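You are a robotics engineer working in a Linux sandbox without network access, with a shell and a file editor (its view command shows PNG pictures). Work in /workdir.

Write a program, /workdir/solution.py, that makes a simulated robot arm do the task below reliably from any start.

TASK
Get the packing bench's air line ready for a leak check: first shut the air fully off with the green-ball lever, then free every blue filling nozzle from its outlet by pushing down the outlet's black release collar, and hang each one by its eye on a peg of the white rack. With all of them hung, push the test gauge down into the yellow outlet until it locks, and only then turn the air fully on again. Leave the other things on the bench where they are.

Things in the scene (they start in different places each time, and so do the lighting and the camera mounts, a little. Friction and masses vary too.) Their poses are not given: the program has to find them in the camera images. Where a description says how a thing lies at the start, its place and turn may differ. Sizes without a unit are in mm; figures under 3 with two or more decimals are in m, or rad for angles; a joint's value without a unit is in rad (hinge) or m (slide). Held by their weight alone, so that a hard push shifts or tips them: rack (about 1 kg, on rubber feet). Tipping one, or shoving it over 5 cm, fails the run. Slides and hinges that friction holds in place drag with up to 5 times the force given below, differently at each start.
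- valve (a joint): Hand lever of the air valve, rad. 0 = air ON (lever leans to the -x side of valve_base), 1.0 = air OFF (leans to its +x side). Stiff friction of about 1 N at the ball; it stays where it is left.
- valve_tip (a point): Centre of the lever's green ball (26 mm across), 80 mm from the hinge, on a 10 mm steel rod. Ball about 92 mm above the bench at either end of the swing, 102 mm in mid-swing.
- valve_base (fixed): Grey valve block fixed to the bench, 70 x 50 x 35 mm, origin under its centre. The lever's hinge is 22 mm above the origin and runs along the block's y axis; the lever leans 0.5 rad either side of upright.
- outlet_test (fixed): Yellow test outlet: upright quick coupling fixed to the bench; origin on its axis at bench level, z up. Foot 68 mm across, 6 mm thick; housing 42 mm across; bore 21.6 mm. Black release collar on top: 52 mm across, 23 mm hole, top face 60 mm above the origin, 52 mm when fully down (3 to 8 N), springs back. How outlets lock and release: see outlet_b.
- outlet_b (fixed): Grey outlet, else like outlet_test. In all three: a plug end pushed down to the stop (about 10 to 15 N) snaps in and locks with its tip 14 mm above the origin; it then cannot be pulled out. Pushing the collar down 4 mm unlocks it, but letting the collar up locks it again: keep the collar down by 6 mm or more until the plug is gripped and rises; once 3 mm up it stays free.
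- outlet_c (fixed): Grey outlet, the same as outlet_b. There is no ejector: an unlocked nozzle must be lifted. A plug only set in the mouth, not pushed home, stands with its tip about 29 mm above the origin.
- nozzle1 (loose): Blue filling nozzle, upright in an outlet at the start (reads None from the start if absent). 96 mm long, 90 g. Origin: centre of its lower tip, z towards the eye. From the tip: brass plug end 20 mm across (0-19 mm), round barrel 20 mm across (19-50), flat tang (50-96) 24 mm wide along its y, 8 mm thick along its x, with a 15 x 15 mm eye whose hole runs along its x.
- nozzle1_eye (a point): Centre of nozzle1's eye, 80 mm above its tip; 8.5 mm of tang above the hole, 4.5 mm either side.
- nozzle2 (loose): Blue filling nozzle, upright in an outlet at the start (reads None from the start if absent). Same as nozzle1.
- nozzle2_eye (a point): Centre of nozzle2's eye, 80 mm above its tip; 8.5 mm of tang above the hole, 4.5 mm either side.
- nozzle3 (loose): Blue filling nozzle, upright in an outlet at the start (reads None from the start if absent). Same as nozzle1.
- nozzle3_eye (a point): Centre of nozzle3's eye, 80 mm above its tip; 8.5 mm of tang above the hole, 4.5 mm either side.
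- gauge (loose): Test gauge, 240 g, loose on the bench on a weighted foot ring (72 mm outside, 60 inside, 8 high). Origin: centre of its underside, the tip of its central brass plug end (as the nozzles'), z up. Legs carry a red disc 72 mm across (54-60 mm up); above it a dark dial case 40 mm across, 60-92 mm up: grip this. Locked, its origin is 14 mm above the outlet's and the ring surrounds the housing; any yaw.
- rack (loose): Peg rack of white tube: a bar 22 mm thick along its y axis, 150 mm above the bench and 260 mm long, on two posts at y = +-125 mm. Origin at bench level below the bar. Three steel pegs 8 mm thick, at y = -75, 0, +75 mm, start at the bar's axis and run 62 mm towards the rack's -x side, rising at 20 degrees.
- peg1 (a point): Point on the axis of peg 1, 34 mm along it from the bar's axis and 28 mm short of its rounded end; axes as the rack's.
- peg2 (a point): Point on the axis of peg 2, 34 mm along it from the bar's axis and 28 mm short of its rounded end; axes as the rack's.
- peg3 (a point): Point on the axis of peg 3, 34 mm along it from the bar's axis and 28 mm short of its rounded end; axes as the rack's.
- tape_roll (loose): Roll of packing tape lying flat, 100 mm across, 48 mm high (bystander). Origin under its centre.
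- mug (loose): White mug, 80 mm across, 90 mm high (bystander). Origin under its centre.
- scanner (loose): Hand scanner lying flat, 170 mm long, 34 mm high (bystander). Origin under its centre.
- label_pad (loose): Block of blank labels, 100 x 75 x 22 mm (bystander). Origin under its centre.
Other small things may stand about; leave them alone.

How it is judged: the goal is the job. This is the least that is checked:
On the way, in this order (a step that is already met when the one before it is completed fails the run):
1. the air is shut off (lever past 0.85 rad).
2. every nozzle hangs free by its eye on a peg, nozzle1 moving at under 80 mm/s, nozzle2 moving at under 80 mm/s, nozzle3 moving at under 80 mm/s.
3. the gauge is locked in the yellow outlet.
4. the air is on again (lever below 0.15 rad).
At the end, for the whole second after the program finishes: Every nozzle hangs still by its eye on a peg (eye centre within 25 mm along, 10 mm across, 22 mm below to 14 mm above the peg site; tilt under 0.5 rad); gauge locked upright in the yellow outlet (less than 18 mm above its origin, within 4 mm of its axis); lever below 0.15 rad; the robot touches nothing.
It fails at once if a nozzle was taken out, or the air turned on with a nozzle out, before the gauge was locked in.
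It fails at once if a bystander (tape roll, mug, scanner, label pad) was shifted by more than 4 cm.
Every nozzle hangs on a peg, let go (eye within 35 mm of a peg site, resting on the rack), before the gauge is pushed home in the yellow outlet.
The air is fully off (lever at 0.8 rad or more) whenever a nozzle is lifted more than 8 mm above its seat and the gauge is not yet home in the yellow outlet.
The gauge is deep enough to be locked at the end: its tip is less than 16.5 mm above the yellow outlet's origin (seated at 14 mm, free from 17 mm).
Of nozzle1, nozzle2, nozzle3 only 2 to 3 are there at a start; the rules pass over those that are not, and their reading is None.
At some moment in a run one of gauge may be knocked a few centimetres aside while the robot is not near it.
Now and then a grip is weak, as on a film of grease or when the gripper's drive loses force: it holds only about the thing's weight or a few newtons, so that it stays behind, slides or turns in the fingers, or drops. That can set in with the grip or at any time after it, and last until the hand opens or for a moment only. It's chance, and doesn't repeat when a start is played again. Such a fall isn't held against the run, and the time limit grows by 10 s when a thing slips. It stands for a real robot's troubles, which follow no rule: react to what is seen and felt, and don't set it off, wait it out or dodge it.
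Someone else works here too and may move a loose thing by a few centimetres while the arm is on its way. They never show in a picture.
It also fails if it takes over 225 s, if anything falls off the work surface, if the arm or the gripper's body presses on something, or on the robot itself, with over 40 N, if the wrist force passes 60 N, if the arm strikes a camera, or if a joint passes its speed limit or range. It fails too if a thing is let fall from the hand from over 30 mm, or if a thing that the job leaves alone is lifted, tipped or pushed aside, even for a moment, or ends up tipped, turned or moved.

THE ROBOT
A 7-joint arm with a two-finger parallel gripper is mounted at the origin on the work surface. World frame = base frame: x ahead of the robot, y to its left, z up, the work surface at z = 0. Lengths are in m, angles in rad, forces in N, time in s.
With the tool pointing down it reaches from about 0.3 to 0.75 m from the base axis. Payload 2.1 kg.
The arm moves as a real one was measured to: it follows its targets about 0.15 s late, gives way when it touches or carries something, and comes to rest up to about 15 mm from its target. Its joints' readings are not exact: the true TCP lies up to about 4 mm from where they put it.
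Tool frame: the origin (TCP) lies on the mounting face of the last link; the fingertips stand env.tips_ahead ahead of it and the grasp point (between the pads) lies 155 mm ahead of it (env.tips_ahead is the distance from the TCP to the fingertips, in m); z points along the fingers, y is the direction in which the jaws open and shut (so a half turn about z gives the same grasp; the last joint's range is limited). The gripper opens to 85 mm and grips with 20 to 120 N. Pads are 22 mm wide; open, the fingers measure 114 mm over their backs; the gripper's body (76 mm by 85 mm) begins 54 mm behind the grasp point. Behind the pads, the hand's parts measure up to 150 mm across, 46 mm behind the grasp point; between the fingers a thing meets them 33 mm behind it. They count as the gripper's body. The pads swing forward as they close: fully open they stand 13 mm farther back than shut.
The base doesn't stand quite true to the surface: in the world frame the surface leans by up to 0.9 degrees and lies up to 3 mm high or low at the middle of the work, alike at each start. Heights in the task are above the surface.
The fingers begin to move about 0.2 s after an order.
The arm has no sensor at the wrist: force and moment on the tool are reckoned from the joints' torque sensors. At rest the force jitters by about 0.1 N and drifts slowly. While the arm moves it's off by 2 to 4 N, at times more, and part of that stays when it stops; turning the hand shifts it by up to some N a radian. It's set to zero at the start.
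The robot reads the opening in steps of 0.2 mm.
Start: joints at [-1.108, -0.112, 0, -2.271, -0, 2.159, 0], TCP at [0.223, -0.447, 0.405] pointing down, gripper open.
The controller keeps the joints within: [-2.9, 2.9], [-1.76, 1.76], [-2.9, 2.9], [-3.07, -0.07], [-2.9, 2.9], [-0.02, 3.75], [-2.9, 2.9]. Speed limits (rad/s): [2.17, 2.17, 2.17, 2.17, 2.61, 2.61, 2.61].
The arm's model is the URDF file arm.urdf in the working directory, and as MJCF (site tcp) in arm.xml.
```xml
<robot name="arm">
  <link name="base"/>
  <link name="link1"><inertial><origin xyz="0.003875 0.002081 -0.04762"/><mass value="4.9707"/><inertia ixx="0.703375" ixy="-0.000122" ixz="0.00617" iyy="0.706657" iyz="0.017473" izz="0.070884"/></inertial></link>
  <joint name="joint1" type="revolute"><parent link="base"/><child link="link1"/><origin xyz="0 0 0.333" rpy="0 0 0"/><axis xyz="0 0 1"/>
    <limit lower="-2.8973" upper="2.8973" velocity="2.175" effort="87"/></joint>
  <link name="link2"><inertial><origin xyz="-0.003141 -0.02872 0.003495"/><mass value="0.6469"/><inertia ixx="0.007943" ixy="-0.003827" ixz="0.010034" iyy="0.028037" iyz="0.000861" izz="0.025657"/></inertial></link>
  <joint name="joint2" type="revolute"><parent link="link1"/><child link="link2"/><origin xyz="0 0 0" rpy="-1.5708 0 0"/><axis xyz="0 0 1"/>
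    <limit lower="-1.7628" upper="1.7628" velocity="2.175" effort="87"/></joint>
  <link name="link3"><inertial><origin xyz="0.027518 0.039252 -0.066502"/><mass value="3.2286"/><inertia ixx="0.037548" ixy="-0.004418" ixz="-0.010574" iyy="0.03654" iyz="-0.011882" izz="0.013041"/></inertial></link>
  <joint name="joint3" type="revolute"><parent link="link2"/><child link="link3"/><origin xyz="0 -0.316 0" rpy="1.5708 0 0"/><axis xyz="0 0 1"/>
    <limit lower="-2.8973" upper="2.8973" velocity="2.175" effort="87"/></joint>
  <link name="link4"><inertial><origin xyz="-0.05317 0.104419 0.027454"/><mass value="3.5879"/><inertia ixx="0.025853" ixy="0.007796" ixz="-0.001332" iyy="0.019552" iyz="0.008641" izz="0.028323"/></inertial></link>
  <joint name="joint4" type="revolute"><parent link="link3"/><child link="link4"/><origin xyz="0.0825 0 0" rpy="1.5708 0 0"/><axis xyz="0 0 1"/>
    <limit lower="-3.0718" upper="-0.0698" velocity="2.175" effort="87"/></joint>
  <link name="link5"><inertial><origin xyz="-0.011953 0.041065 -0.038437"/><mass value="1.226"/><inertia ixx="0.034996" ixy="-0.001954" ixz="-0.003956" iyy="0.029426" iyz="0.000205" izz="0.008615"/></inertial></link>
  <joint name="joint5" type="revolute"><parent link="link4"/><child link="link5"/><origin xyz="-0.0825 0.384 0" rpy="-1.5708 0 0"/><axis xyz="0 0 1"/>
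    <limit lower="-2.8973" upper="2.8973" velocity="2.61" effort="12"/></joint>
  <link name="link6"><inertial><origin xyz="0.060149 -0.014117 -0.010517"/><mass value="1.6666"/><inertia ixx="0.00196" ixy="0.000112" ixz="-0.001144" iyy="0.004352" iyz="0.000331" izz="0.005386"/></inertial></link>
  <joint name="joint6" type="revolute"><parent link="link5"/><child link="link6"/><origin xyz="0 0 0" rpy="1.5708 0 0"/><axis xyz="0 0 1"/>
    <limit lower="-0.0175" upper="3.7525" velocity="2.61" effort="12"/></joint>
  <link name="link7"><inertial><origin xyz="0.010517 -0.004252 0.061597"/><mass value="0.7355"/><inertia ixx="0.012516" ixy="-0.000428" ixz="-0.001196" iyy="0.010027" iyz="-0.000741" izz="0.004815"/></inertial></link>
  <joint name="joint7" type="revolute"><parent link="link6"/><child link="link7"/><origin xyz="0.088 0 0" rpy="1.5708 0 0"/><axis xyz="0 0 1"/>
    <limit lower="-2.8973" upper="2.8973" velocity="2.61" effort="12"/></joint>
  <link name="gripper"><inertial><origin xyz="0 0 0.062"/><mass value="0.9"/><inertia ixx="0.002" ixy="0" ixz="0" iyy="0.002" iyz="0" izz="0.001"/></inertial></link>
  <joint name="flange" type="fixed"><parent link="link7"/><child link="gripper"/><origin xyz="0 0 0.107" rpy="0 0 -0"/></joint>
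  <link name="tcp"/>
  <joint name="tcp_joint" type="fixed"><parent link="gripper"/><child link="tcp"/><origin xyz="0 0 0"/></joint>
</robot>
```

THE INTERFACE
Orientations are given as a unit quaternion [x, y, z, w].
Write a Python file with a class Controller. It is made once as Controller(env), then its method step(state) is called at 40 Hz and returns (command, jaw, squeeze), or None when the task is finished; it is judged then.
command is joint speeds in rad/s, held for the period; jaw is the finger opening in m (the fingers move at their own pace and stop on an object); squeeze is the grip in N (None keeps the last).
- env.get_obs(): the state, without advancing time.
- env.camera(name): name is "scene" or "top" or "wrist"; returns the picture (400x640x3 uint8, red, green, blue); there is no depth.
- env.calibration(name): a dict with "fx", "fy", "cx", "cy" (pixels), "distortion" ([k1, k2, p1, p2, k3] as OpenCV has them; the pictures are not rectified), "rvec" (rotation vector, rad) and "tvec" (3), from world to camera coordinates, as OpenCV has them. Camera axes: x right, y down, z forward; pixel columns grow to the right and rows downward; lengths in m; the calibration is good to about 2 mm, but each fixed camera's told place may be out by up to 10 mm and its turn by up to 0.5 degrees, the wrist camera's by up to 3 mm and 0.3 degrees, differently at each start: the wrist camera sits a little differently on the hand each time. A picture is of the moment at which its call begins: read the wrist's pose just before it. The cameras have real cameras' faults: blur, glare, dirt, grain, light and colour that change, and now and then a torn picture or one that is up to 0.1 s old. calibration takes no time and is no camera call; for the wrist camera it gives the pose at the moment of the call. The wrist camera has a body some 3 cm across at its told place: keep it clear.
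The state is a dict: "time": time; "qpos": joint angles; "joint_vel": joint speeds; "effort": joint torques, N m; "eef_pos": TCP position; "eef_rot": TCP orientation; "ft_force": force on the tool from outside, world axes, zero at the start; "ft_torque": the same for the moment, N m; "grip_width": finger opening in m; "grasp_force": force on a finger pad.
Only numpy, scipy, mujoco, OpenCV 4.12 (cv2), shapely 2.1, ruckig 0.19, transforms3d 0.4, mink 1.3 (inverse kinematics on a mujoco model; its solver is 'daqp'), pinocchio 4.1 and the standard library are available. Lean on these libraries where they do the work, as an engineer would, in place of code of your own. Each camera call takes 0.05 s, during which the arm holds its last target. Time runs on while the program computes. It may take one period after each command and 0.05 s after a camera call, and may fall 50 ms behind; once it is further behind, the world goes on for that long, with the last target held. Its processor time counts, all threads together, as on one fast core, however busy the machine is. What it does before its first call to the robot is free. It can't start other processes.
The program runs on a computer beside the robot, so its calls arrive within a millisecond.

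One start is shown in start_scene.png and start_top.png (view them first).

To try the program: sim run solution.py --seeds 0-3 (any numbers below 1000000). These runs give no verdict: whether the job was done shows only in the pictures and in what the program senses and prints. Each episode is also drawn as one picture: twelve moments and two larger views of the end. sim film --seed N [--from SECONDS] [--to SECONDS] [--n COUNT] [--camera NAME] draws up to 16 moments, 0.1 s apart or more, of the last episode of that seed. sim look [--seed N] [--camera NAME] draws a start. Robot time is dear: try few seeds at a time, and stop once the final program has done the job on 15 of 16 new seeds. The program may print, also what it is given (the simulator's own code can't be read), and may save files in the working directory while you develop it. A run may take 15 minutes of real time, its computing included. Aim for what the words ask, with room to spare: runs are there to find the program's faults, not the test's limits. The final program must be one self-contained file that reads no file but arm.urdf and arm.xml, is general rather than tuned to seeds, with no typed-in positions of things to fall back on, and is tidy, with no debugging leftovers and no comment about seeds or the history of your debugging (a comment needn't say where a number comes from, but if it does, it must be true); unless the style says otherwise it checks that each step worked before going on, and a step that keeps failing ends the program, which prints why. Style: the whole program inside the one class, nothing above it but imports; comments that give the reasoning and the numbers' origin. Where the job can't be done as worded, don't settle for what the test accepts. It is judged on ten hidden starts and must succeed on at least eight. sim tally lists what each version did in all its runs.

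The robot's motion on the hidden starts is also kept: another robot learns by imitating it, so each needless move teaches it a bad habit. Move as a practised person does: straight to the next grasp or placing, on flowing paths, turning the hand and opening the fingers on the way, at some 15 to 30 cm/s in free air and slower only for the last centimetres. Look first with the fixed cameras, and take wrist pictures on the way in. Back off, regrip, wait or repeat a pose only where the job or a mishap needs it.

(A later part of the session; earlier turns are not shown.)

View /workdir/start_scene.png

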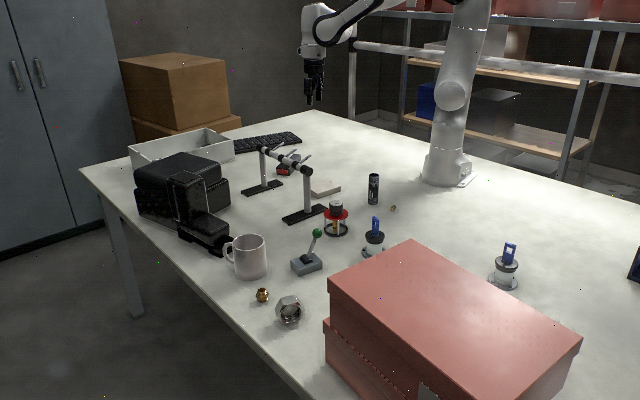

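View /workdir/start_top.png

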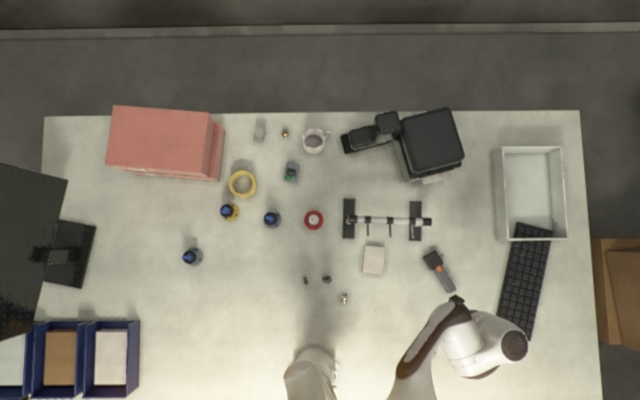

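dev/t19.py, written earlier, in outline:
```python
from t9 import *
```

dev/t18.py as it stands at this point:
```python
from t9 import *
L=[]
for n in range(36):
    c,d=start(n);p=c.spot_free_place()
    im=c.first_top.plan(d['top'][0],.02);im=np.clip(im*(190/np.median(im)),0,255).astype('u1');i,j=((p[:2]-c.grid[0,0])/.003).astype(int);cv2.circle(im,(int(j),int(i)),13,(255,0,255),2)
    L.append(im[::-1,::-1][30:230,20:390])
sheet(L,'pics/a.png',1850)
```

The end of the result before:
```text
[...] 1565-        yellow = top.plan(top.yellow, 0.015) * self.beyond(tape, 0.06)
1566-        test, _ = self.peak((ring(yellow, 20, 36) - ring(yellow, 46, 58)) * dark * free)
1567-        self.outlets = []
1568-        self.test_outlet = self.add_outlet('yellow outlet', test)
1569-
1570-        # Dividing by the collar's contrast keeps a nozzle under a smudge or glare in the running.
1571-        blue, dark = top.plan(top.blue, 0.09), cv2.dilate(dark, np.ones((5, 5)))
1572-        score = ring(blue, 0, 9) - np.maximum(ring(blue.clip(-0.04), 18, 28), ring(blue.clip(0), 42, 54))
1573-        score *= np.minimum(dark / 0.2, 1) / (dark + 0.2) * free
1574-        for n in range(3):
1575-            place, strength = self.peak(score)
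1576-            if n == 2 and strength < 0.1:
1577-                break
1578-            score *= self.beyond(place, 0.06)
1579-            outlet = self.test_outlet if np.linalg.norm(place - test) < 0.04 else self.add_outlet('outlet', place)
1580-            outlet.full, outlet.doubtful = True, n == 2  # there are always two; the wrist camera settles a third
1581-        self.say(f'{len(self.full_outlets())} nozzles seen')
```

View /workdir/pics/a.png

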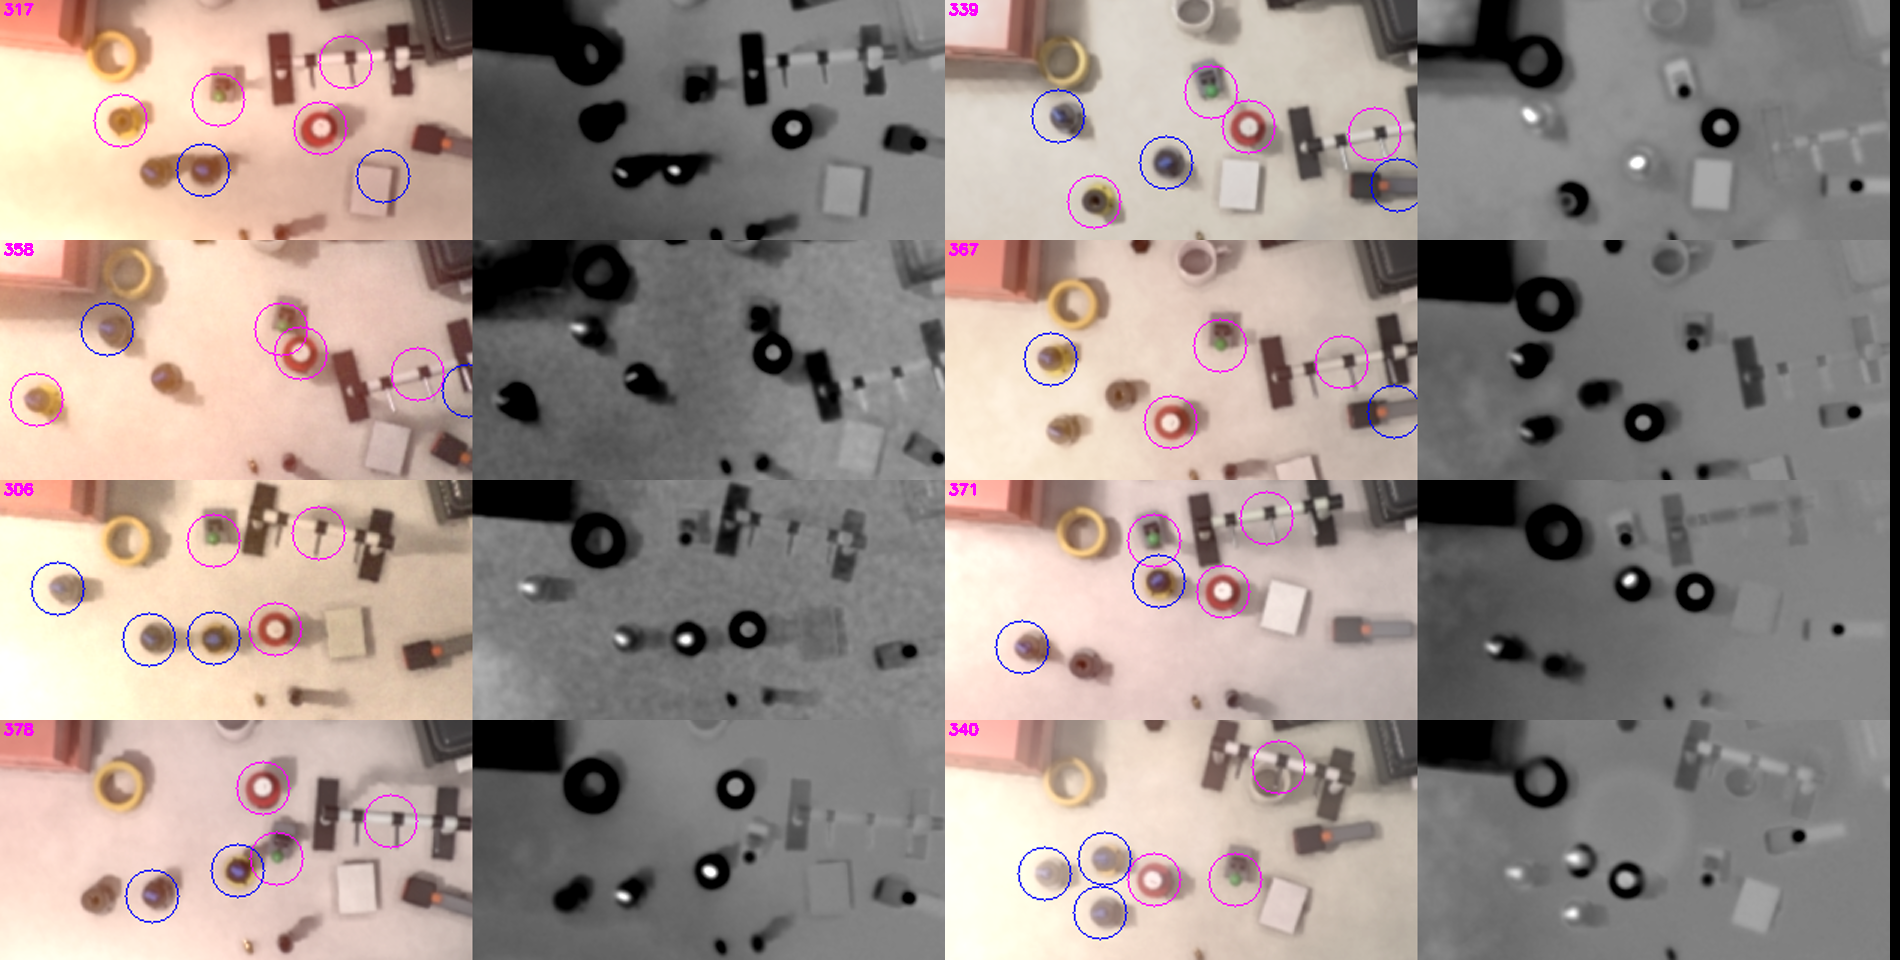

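```bash
cd /workdir && cat > dev/t21.py <<'E'
from t19 import *
np.set_printoptions(precision=2,suppress=True,linewidth=220)
def alls():
    for n in range(36):c,d=start(n);yield n,c,d['top'][0]
    for n in [102]+list(range(300,380)):yield (n,*look(n))
def shifted(g,r,a):
    return cv2.warpAffine(g,np.array([[1,0,r/3*np.cos(a)],[0,1,r/3*np.sin(a)]]),g.shape[::-1],flags=cv2.INTER_LINEAR|cv2.WARP_INVERSE_MAP,borderMode=cv2.BORDER_REPLICATE)
def outlets(c,top):
    ring=c.ring
    yellow = top.plan(top.yellow, 0.04)
    tape, _ = c.peak(ring(yellow, 38, 50) - np.maximum(ring(yellow, 0, 24), ring(yellow, 58, 68)))
    block=c.lever.p-c.swing(0)
    free = c.in_reach & c.beyond(tape, 0.07) & c.beyond(c.gauge.p, 0.05) & c.beyond(block, 0.05)
    for y in (-0.125, 0, 0.125):free &= c.beyond(c.rack.p + y * c.rack.R[:, 1], 0.06)
    g=cv2.blur(top.plan(top.grey,.055),(2,2))
    inside=ring(g,8,22);dark=(ring(g,40,50)-inside).clip(0)
    A=np.arange(12)*np.pi/6
    steps=np.sort([shifted(g,42,a)-shifted(g,20,a) for a in A],0)
    sc=(steps/(.12+abs(steps))).mean(0)
    red=top.plan(top.red,.034);spot=cv2.dilate(ring(red,0,7)-ring(red,18,26),cv2.getStructuringElement(cv2.MORPH_ELLIPSE,(33,33)))/(dark+.1)
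    s=(sc-PEN*spot)*free;o=[]
    for k in range(4):
        p,v=c.peak(s);ij=np.unravel_index(s.argmax(),s.shape);s=s*c.beyond(p,.06);o.append((p,v,sc[ij],spot[ij],dark[ij]))
    return o
PEN=1
if __name__=='__main__':
  L=[];M=[]
  for n,c,im in alls():
    o=outlets(c,c.first_top)
    miss=[t.p[:2] for t in c.outlets if min(np.linalg.norm(t.p[:2]-x[0]) for x in o[:3])>.03]
    M.append(o[2][1]-o[3][1])
    if M[-1]<.15 or miss:print(n,[np.array(x[1:]) for x in o[2:]],o[2][0],o[3][0],miss)
    p=c.first_top.plan(im,.05);p=np.clip(p*(190/np.median(p)),0,255).astype('u1')
    for x in o[:3]:
        i,j=((x[0]-c.grid[0,0])/.003).astype(int);cv2.circle(p,(int(j),int(i)),16,(255,0,255),2)
    p=cv2.resize(p[::-1,::-1][40:210,50:380],None,fx=.64,fy=.64,interpolation=cv2.INTER_AREA);cv2.putText(p,str(n),(3,14),0,.5,(255,0,255),2);L.append(p)
  sheet(L,'pics/a.png',1900)
E
python3 dev/t21.py
```

View /workdir/pics/a.png

```text
0 [array([0.72, 0.72, 0.  , 0.42], dtype=float32), array([0.62, 0.64, 0.03, 0.36], dtype=float32)] [ 0.59 -0.33] [ 0.47 -0.09] []
1 [array([0.72, 0.76, 0.04, 0.44], dtype=float32), array([0.69, 0.74, 0.05, 0.44], dtype=float32)] [0.4  0.32] [ 0.59 -0.23] []
2 [array([0.79, 0.81, 0.02, 0.64], dtype=float32), array([0.73, 0.74, 0.01, 0.52], dtype=float32)] [0.45 0.26] [ 0.62 -0.17] []
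3 [array([0.69, 0.8 , 0.12, 0.55], dtype=float32), array([0.65, 0.74, 0.09, 0.46], dtype=float32)] [0.36 0.25] [0.53 0.35] [array([0.53, 0.36])]
4 [array([0.79, 0.81, 0.02, 0.58], dtype=float32), array([0.72, 0.74, 0.03, 0.46], dtype=float32)] [0.54 0.33] [ 0.6  -0.24] []
5 [array([0.72, 0.72, 0.01, 0.37], dtype=float32), array([0.69, 0.7 , 0.01, 0.4 ], dtype=float32)] [0.41 0.41] [ 0.61 -0.38] []
6 [array([0.76, 0.8 , 0.04, 0.54], dtype=float32), array([0.7 , 0.73, 0.02, 0.42], dtype=float32)] [0.61 0.38] [ 0.54 -0.3 ] []
7 [array([0.78, 0.82, 0.04, 0.61], dtype=float32), array([0.74, 0.76, 0.02, 0.49], dtype=float32)] [0.36 0.26] [ 0.61 -0.26] []
8 [array([0.78, 0.78, 0.  , 0.5 ], dtype=float32), array([0.76, 0.79, 0.03, 0.44], dtype=float32)] [0.48 0.36] [ 0.74 -0.03] []
9 [array([0.75, 0.78, 0.03, 0.49], dtype=float32), array([0.72, 0.76, 0.03, 0.43], dtype=float32)] [ 0.61 -0.23] [0.43 0.29] [array([0.42, 0.31])]
10 [array([0.78, 0.78, 0.  , 0.5 ], dtype=float32), array([0.76, 0.76, 0.01, 0.49], dtype=float32)] [0.47 0.35] [ 0.61 -0.22] []
11 [array([0.7 , 0.72, 0.02, 0.34], dtype=float32), array([0.66, 0.66, 0.  , 0.31], dtype=float32)] [0.49 0.31] [ 0.56 -0.23] []
12 [array([0.76, 0.77, 0.01, 0.43], dtype=float32), array([0.63, 0.65, 0.02, 0.47], dtype=float32)] [0.58 0.4 ] [ 0.65 -0.15] []
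13 [array([0.77, 0.77, 0.01, 0.49], dtype=float32), array([0.68, 0.69, 0.01, 0.37], dtype=float32)] [0.47 0.22] [ 0.52 -0.29] []
14 [array([0.79, 0.79, 0.  , 0.51], dtype=float32), array([0.67, 0.68, 0.01, 0.5 ], dtype=float32)] [0.42 0.46] [0.62 0.02] []
15 [array([0.77, 0.8 , 0.02, 0.53], dtype=float32), array([0.67, 0.68, 0.01, 0.48], dtype=float32)] [0.45 0.23] [ 0.6  -0.05] []
16 [array([0.77, 0.77, 0.01, 0.47], dtype=float32), array([0.73, 0.75, 0.02, 0.37], dtype=float32)] [0.5  0.31] [ 0.72 -0.17] []
17 [array([0.78, 0.8 , 0.01, 0.56], dtype=float32), array([0.77, 0.78, 0.01, 0.54], dtype=float32)] [0.45 0.45] [ 0.64 -0.21] []
18 [array([0.76, 0.8 , 0.05, 0.57], dtype=float32), array([0.65, 0.68, 0.03, 0.39], dtype=float32)] [0.57 0.34] [ 0.52 -0.26] []
19 [array([0.75, 0.81, 0.06, 0.58], dtype=float32), array([0.68, 0.71, 0.03, 0.46], dtype=float32)] [0.54 0.13] [ 0.74 -0.  ] []
20 [array([0.76, 0.77, 0.01, 0.46], dtype=float32), array([0.75, 0.75, 0.  , 0.43], dtype=float32)] [0.53 0.28] [0.38 0.33] []
21 [array([0.76, 0.8 , 0.04, 0.55], dtype=float32), array([0.72, 0.74, 0.02, 0.54], dtype=float32)] [0.49 0.45] [ 0.56 -0.12] []
22 [array([0.74, 0.74, 0.01, 0.46], dtype=float32), array([0.69, 0.7 , 0.01, 0.41], dtype=float32)] [0.55 0.31] [ 0.58 -0.41] []
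23 [array([0.68, 0.8 , 0.13, 0.57], dtype=float32), array([0.6 , 0.67, 0.07, 0.27], dtype=float32)] [0.4  0.15] [0.69 0.03] []
24 [array([0.78, 0.79, 0.01, 0.53], dtype=float32), array([0.68, 0.7 , 0.02, 0.39], dtype=float32)] [0.44 0.43] [ 0.49 -0.34] []
25 [array([0.74, 0.76, 0.02, 0.45], dtype=float32), array([0.63, 0.64, 0.01, 0.39], dtype=float32)] [0.58 0.37] [ 0.63 -0.21] []
26 [array([0.8 , 0.8 , 0.  , 0.54], dtype=float32), array([0.77, 0.78, 0.  , 0.38], dtype=float32)] [0.42 0.44] [ 0.72 -0.05] []
27 [array([0.75, 0.8 , 0.06, 0.56], dtype=float32), array([0.69, 0.71, 0.02, 0.42], dtype=float32)] [0.5  0.13] [ 0.7  -0.24] []
28 [array([0.75, 0.77, 0.02, 0.45], dtype=float32), array([0.74, 0.74, 0.  , 0.45], dtype=float32)] [0.4  0.49] [ 0.5  -0.19] []
29 [array([0.68, 0.71, 0.03, 0.38], dtype=float32), array([0.66, 0.69, 0.03, 0.49], dtype=float32)] [0.62 0.29] [ 0.59 -0.01] []
30 [array([0.79, 0.79, 0.01, 0.52], dtype=float32), array([0.75, 0.76, 0.01, 0.38], dtype=float32)] [0.4  0.24] [ 0.73 -0.05] []
31 [array([0.74, 0.75, 0.02, 0.38], dtype=float32), array([0.71, 0.72, 0.01, 0.4 ], dtype=float32)] [0.51 0.25] [ 0.6  -0.26] []
32 [array([0.71, 0.72, 0.01, 0.37], dtype=float32), array([0.69, 0.71, 0.02, 0.45], dtype=float32)] [0.5  0.28] [ 0.62 -0.36] []
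34 [array([0.76, 0.77, 0.01, 0.45], dtype=float32), array([0.73, 0.75, 0.03, 0.51], dtype=float32)] [0.45 0.46] [ 0.56 -0.25] []
35 [array([0.78, 0.79, 0.01, 0.49], dtype=float32), array([0.72, 0.73, 0.  , 0.44], dtype=float32)] [0.37 0.23] [ 0.6  -0.28] []
102 [array([0.77, 0.78, 0.01, 0.48], dtype=float32), array([0.67, 0.7 , 0.03, 0.44], dtype=float32)] [0.38 0.31] [ 0.45 -0.28] []
300 [array([0.79, 0.8 , 0.01, 0.56], dtype=float32), array([0.72, 0.72, 0.01, 0.42], dtype=float32)] [0.57 0.05] [ 0.59 -0.3 ] []
301 [array([0.77, 0.79, 0.02, 0.52], dtype=float32), array([0.66, 0.67, 0.01, 0.44], dtype=float32)] [0.37 0.24] [ 0.61 -0.02] []
302 [array([0.79, 0.8 , 0.01, 0.56], dtype=float32), array([0.69, 0.7 , 0.01, 0.49], dtype=float32)] [0.46 0.42] [ 0.64 -0.18] []
303 [array([0.74, 0.78, 0.04, 0.5 ], dtype=float32), array([0.74, 0.75, 0.01, 0.49], dtype=float32)] [0.36 0.34] [ 0.58 -0.28] []
304 [array([0.71, 0.71, 0.  , 0.39], dtype=float32), array([0.7 , 0.71, 0.  , 0.43], dtype=float32)] [0.56 0.24] [ 0.58 -0.24] []
305 [array([0.76, 0.76, 0.  , 0.44], dtype=float32), array([0.72, 0.73, 0.01, 0.47], dtype=float32)] [0.34 0.38] [ 0.56 -0.04] []
306 [array([0.69, 0.74, 0.04, 0.43], dtype=float32), array([0.69, 0.77, 0.08, 0.49], dtype=float32)] [0.56 0.39] [ 0.6  -0.22] []
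307 [array([0.77, 0.79, 0.02, 0.52], dtype=float32), array([0.67, 0.68, 0.01, 0.48], dtype=float32)] [0.38 0.33] [ 0.55 -0.18] []
308 [array([0.77, 0.79, 0.02, 0.51], dtype=float32), array([0.71, 0.75, 0.03, 0.35], dtype=float32)] [0.47 0.46] [ 0.69 -0.1 ] []
309 [array([0.76, 0.8 , 0.04, 0.54], dtype=float32), array([0.75, 0.8 , 0.05, 0.55], dtype=float32)] [0.53 0.39] [0.45 0.33] [array([0.45, 0.33])]
310 [array([0.72, 0.76, 0.04, 0.43], dtype=float32), array([0.67, 0.69, 0.03, 0.37], dtype=float32)] [0.6  0.31] [ 0.6  -0.31] []
311 [array([0.74, 0.75, 0.01, 0.41], dtype=float32), array([0.7 , 0.7 , 0.  , 0.47], dtype=float32)] [0.59 0.37] [ 0.71 -0.01] []
312 [array([0.79, 0.8 , 0.01, 0.5 ], dtype=float32), array([0.7, 0.7, 0. , 0.4], dtype=float32)] [0.62 0.16] [ 0.53 -0.46] []
313 [array([0.76, 0.78, 0.02, 0.49], dtype=float32), array([0.65, 0.66, 0.01, 0.38], dtype=float32)] [0.62 0.18] [ 0.63 -0.22] []
314 [array([0.79, 0.81, 0.02, 0.58], dtype=float32), array([0.7 , 0.71, 0.01, 0.49], dtype=float32)] [0.42 0.24] [ 0.6  -0.22] []
315 [array([0.78, 0.78, 0.  , 0.49], dtype=float32), array([0.64, 0.64, 0.01, 0.45], dtype=float32)] [0.51 0.44] [ 0.67 -0.04] []
316 [array([0.78, 0.78, 0.  , 0.51], dtype=float32), array([0.73, 0.73, 0.  , 0.49], dtype=float32)] [0.47 0.37] [ 0.6  -0.13] []
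317 [array([0.66, 0.74, 0.08, 0.43], dtype=float32), array([0.62, 0.73, 0.11, 0.39], dtype=float32)] [0.44 0.21] [0.44 0.11] [array([0.44, 0.11]), array([ 0.43, -0.25])]
318 [array([0.76, 0.78, 0.02, 0.52], dtype=float32), array([0.72, 0.74, 0.02, 0.49], dtype=float32)] [0.43 0.39] [ 0.61 -0.21] []
319 [array([0.76, 0.77, 0.01, 0.5 ], dtype=float32), array([0.73, 0.74, 0.01, 0.55], dtype=float32)] [0.59 0.36] [ 0.25 -0.52] []
320 [array([0.7 , 0.71, 0.  , 0.34], dtype=float32), array([0.65, 0.66, 0.  , 0.33], dtype=float32)] [0.54 0.23] [ 0.62 -0.17] []
321 [array([0.78, 0.79, 0.02, 0.5 ], dtype=float32), array([0.66, 0.67, 0.02, 0.45], dtype=float32)] [0.5  0.16] [ 0.61 -0.17] []
322 [array([0.75, 0.78, 0.03, 0.53], dtype=float32), array([0.66, 0.69, 0.03, 0.47], dtype=float32)] [0.52 0.32] [ 0.62 -0.23] []
323 [array([0.77, 0.78, 0.02, 0.48], dtype=float32), array([0.66, 0.67, 0.01, 0.46], dtype=float32)] [0.61 0.23] [ 0.53 -0.16] []
324 [array([0.69, 0.7 , 0.01, 0.35], dtype=float32), array([0.66, 0.67, 0.01, 0.36], dtype=float32)] [0.54 0.48] [ 0.6 -0.3] []
325 [array([0.77, 0.77, 0.  , 0.5 ], dtype=float32), array([0.7 , 0.7 , 0.  , 0.44], dtype=float32)] [0.42 0.32] [ 0.58 -0.4 ] []
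326 [array([0.72, 0.79, 0.08, 0.53], dtype=float32), array([0.71, 0.73, 0.03, 0.51], dtype=float32)] [0.44 0.22] [ 0.6  -0.23] []
327 [array([0.77, 0.79, 0.02, 0.55], dtype=float32), array([0.77, 0.78, 0.01, 0.48], dtype=float32)] [ 0.68 -0.08] [0.43 0.32] [array([0.43, 0.33])]
328 [array([0.68, 0.77, 0.08, 0.46], dtype=float32), array([0.62, 0.72, 0.1 , 0.42], dtype=float32)] [0.38 0.44] [ 0.47 -0.34] []
329 [array([0.76, 0.78, 0.03, 0.53], dtype=float32), array([0.69, 0.72, 0.03, 0.42], dtype=float32)] [0.52 0.36] [ 0.53 -0.26] []
330 [array([0.75, 0.76, 0.01, 0.45], dtype=float32), array([0.72, 0.74, 0.02, 0.36], dtype=float32)] [0.57 0.37] [ 0.74 -0.04] []
331 [array([0.66, 0.77, 0.11, 0.48], dtype=float32), array([0.64, 0.69, 0.05, 0.47], dtype=float32)] [0.34 0.41] [ 0.56 -0.13] []
333 [array([0.77, 0.8 , 0.02, 0.54], dtype=float32), array([0.71, 0.73, 0.02, 0.53], dtype=float32)] [0.46 0.31] [ 0.73 -0.01] []
334 [array([0.74, 0.76, 0.02, 0.43], dtype=float32), array([0.73, 0.74, 0.01, 0.51], dtype=float32)] [0.45 0.29] [ 0.61 -0.3 ] []
335 [array([0.77, 0.79, 0.02, 0.55], dtype=float32), array([0.73, 0.76, 0.03, 0.48], dtype=float32)] [0.46 0.34] [ 0.59 -0.22] []
336 [array([0.78, 0.79, 0.02, 0.56], dtype=float32), array([0.73, 0.75, 0.02, 0.56], dtype=float32)] [0.56 0.23] [ 0.62 -0.19] []
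337 [array([0.67, 0.67, 0.  , 0.33], dtype=float32), array([0.66, 0.66, 0.  , 0.36], dtype=float32)] [0.43 0.35] [ 0.56 -0.23] []
338 [array([0.75, 0.78, 0.03, 0.52], dtype=float32), array([0.64, 0.66, 0.02, 0.43], dtype=float32)] [0.45 0.4 ] [ 0.58 -0.2 ] []
339 [array([0.71, 0.78, 0.07, 0.56], dtype=float32), array([0.71, 0.71, 0.01, 0.41], dtype=float32)] [0.38 0.22] [ 0.58 -0.42] [array([ 0.41, -0.38])]
340 [array([0.63, 0.69, 0.05, 0.32], dtype=float32), array([0.59, 0.59, 0.  , 0.24], dtype=float32)] [0.5 0.2] [ 0.56 -0.32] []
341 [array([0.79, 0.8 , 0.  , 0.58], dtype=float32), array([0.71, 0.71, 0.  , 0.39], dtype=float32)] [0.43 0.43] [ 0.6  -0.35] []
342 [array([0.78, 0.8 , 0.02, 0.54], dtype=float32), array([0.65, 0.66, 0.01, 0.35], dtype=float32)] [0.57 0.37] [ 0.59 -0.12] []
343 [array([0.74, 0.75, 0.01, 0.42], dtype=float32), array([0.73, 0.75, 0.01, 0.33], dtype=float32)] [0.45 0.37] [ 0.72 -0.08] []
344 [array([0.77, 0.78, 0.01, 0.49], dtype=float32), array([0.67, 0.68, 0.01, 0.4 ], dtype=float32)] [0.53 0.28] [ 0.7  -0.04] []
345 [array([0.76, 0.77, 0.01, 0.49], dtype=float32), array([0.74, 0.75, 0.01, 0.42], dtype=float32)] [ 0.53 -0.05] [0.58 0.4 ] []
346 [array([0.72, 0.72, 0.  , 0.38], dtype=float32), array([0.68, 0.7 , 0.02, 0.38], dtype=float32)] [0.58 0.42] [ 0.57 -0.43] []
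347 [array([0.7 , 0.7 , 0.  , 0.41], dtype=float32), array([0.67, 0.67, 0.  , 0.31], dtype=float32)] [ 0.59 -0.36] [0.57 0.27] [array([0.58, 0.28])]
348 [array([0.73, 0.73, 0.  , 0.39], dtype=float32), array([0.69, 0.71, 0.02, 0.44], dtype=float32)] [0.59 0.19] [ 0.63 -0.18] []
349 [array([0.79, 0.8 , 0.01, 0.57], dtype=float32), array([0.76, 0.77, 0.  , 0.57], dtype=float32)] [0.43 0.4 ] [ 0.58 -0.31] []
350 [array([0.73, 0.77, 0.04, 0.49], dtype=float32), array([0.71, 0.72, 0.01, 0.43], dtype=float32)] [0.59 0.4 ] [ 0.61 -0.36] []
351 [array([0.81, 0.82, 0.01, 0.58], dtype=float32), array([0.73, 0.75, 0.02, 0.52], dtype=float32)] [0.38 0.44] [ 0.6  -0.41] []
352 [array([0.75, 0.78, 0.03, 0.5 ], dtype=float32), array([0.68, 0.69, 0.01, 0.39], dtype=float32)] [0.47 0.37] [ 0.51 -0.42] []
353 [array([0.76, 0.79, 0.03, 0.52], dtype=float32), array([0.62, 0.65, 0.04, 0.46], dtype=float32)] [0.36 0.25] [ 0.54 -0.15] []
354 [array([0.76, 0.79, 0.03, 0.5 ], dtype=float32), array([0.66, 0.71, 0.05, 0.4 ], dtype=float32)] [0.49 0.5 ] [ 0.64 -0.28] []
355 [array([0.72, 0.73, 0.  , 0.34], dtype=float32), array([0.64, 0.64, 0.  , 0.38], dtype=float32)] [0.43 0.21] [ 0.66 -0.08] []
356 [array([0.78, 0.8 , 0.02, 0.52], dtype=float32), array([0.67, 0.69, 0.02, 0.42], dtype=float32)] [0.59 0.26] [ 0.53 -0.38] []
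357 [array([0.69, 0.72, 0.03, 0.41], dtype=float32), array([0.66, 0.67, 0.01, 0.39], dtype=float32)] [0.37 0.34] [ 0.66 -0.04] []
358 [array([0.57, 0.68, 0.11, 0.42], dtype=float32), array([0.54, 0.63, 0.09, 0.27], dtype=float32)] [ 0.6 -0.4] [0.6  0.29] [array([0.6 , 0.31]), array([ 0.48, -0.42])]
359 [array([0.77, 0.78, 0.01, 0.46], dtype=float32), array([0.67, 0.67, 0.  , 0.47], dtype=float32)] [0.55 0.39] [ 0.68 -0.08] []
360 [array([0.8 , 0.81, 0.01, 0.59], dtype=float32), array([0.76, 0.76, 0.  , 0.45], dtype=float32)] [0.42 0.37] [ 0.52 -0.33] []
361 [array([0.75, 0.77, 0.02, 0.46], dtype=float32), array([0.72, 0.75, 0.03, 0.49], dtype=float32)] [0.43 0.37] [ 0.62 -0.19] []
362 [array([0.79, 0.8 , 0.01, 0.53], dtype=float32), array([0.66, 0.67, 0.01, 0.47], dtype=float32)] [0.37 0.37] [ 0.64 -0.05] []
363 [array([0.73, 0.73, 0.  , 0.39], dtype=float32), array([0.66, 0.66, 0.  , 0.37], dtype=float32)] [0.41 0.45] [ 0.62 -0.37] []
365 [array([0.74, 0.78, 0.04, 0.49], dtype=float32), array([0.7 , 0.74, 0.04, 0.44], dtype=float32)] [0.39 0.35] [ 0.6  -0.35] []
366 [array([0.79, 0.8 , 0.01, 0.55], dtype=float32), array([0.68, 0.7 , 0.01, 0.5 ], dtype=float32)] [0.49 0.3 ] [ 0.57 -0.17] []
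367 [array([0.65, 0.74, 0.09, 0.36], dtype=float32), array([0.65, 0.69, 0.03, 0.45], dtype=float32)] [0.74 0.03] [ 0.61 -0.37] [array([0.54, 0.31]), array([ 0.44, -0.38])]
368 [array([0.71, 0.78, 0.08, 0.43], dtype=float32), array([0.58, 0.68, 0.11, 0.44], dtype=float32)] [0.45 0.06] [0.65 0.01] []
369 [array([0.78, 0.8 , 0.02, 0.52], dtype=float32), array([0.77, 0.8 , 0.03, 0.56], dtype=float32)] [0.37 0.31] [ 0.64 -0.23] []
370 [array([0.74, 0.75, 0.01, 0.48], dtype=float32), array([0.74, 0.75, 0.01, 0.52], dtype=float32)] [0.56 0.22] [0.73 0.  ] []
371 [array([0.66, 0.81, 0.14, 0.55], dtype=float32), array([0.65, 0.72, 0.06, 0.5 ], dtype=float32)] [0.58 0.09] [0.73 0.01] []
372 [array([0.77, 0.78, 0.01, 0.46], dtype=float32), array([0.66, 0.66, 0.  , 0.34], dtype=float32)] [0.5  0.39] [ 0.42 -0.44] []
373 [array([0.75, 0.76, 0.01, 0.47], dtype=float32), array([0.66, 0.7 , 0.04, 0.46], dtype=float32)] [0.51 0.28] [ 0.57 -0.42] []
374 [array([0.78, 0.79, 0.01, 0.54], dtype=float32), array([0.69, 0.7 , 0.01, 0.47], dtype=float32)] [0.41 0.28] [ 0.62 -0.37] []
375 [array([0.73, 0.77, 0.03, 0.42], dtype=float32), array([0.62, 0.64, 0.03, 0.38], dtype=float32)] [0.49 0.31] [ 0.59 -0.14] []
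376 [array([0.8 , 0.81, 0.01, 0.62], dtype=float32), array([0.73, 0.76, 0.03, 0.47], dtype=float32)] [0.37 0.26] [ 0.64 -0.3 ] []
377 [array([0.78, 0.79, 0.01, 0.54], dtype=float32), array([0.7 , 0.71, 0.  , 0.48], dtype=float32)] [0.39 0.42] [ 0.25 -0.54] []
378 [array([0.62, 0.65, 0.02, 0.33], dtype=float32), array([0.62, 0.8 , 0.17, 0.5 ], dtype=float32)] [ 0.26 -0.51] [0.48 0.04] [array([0.48, 0.04])]
379 [array([0.78, 0.78, 0.  , 0.49], dtype=float32), array([0.67, 0.68, 0.01, 0.46], dtype=float32)] [0.51 0.35] [ 0.59 -0.16] []
```

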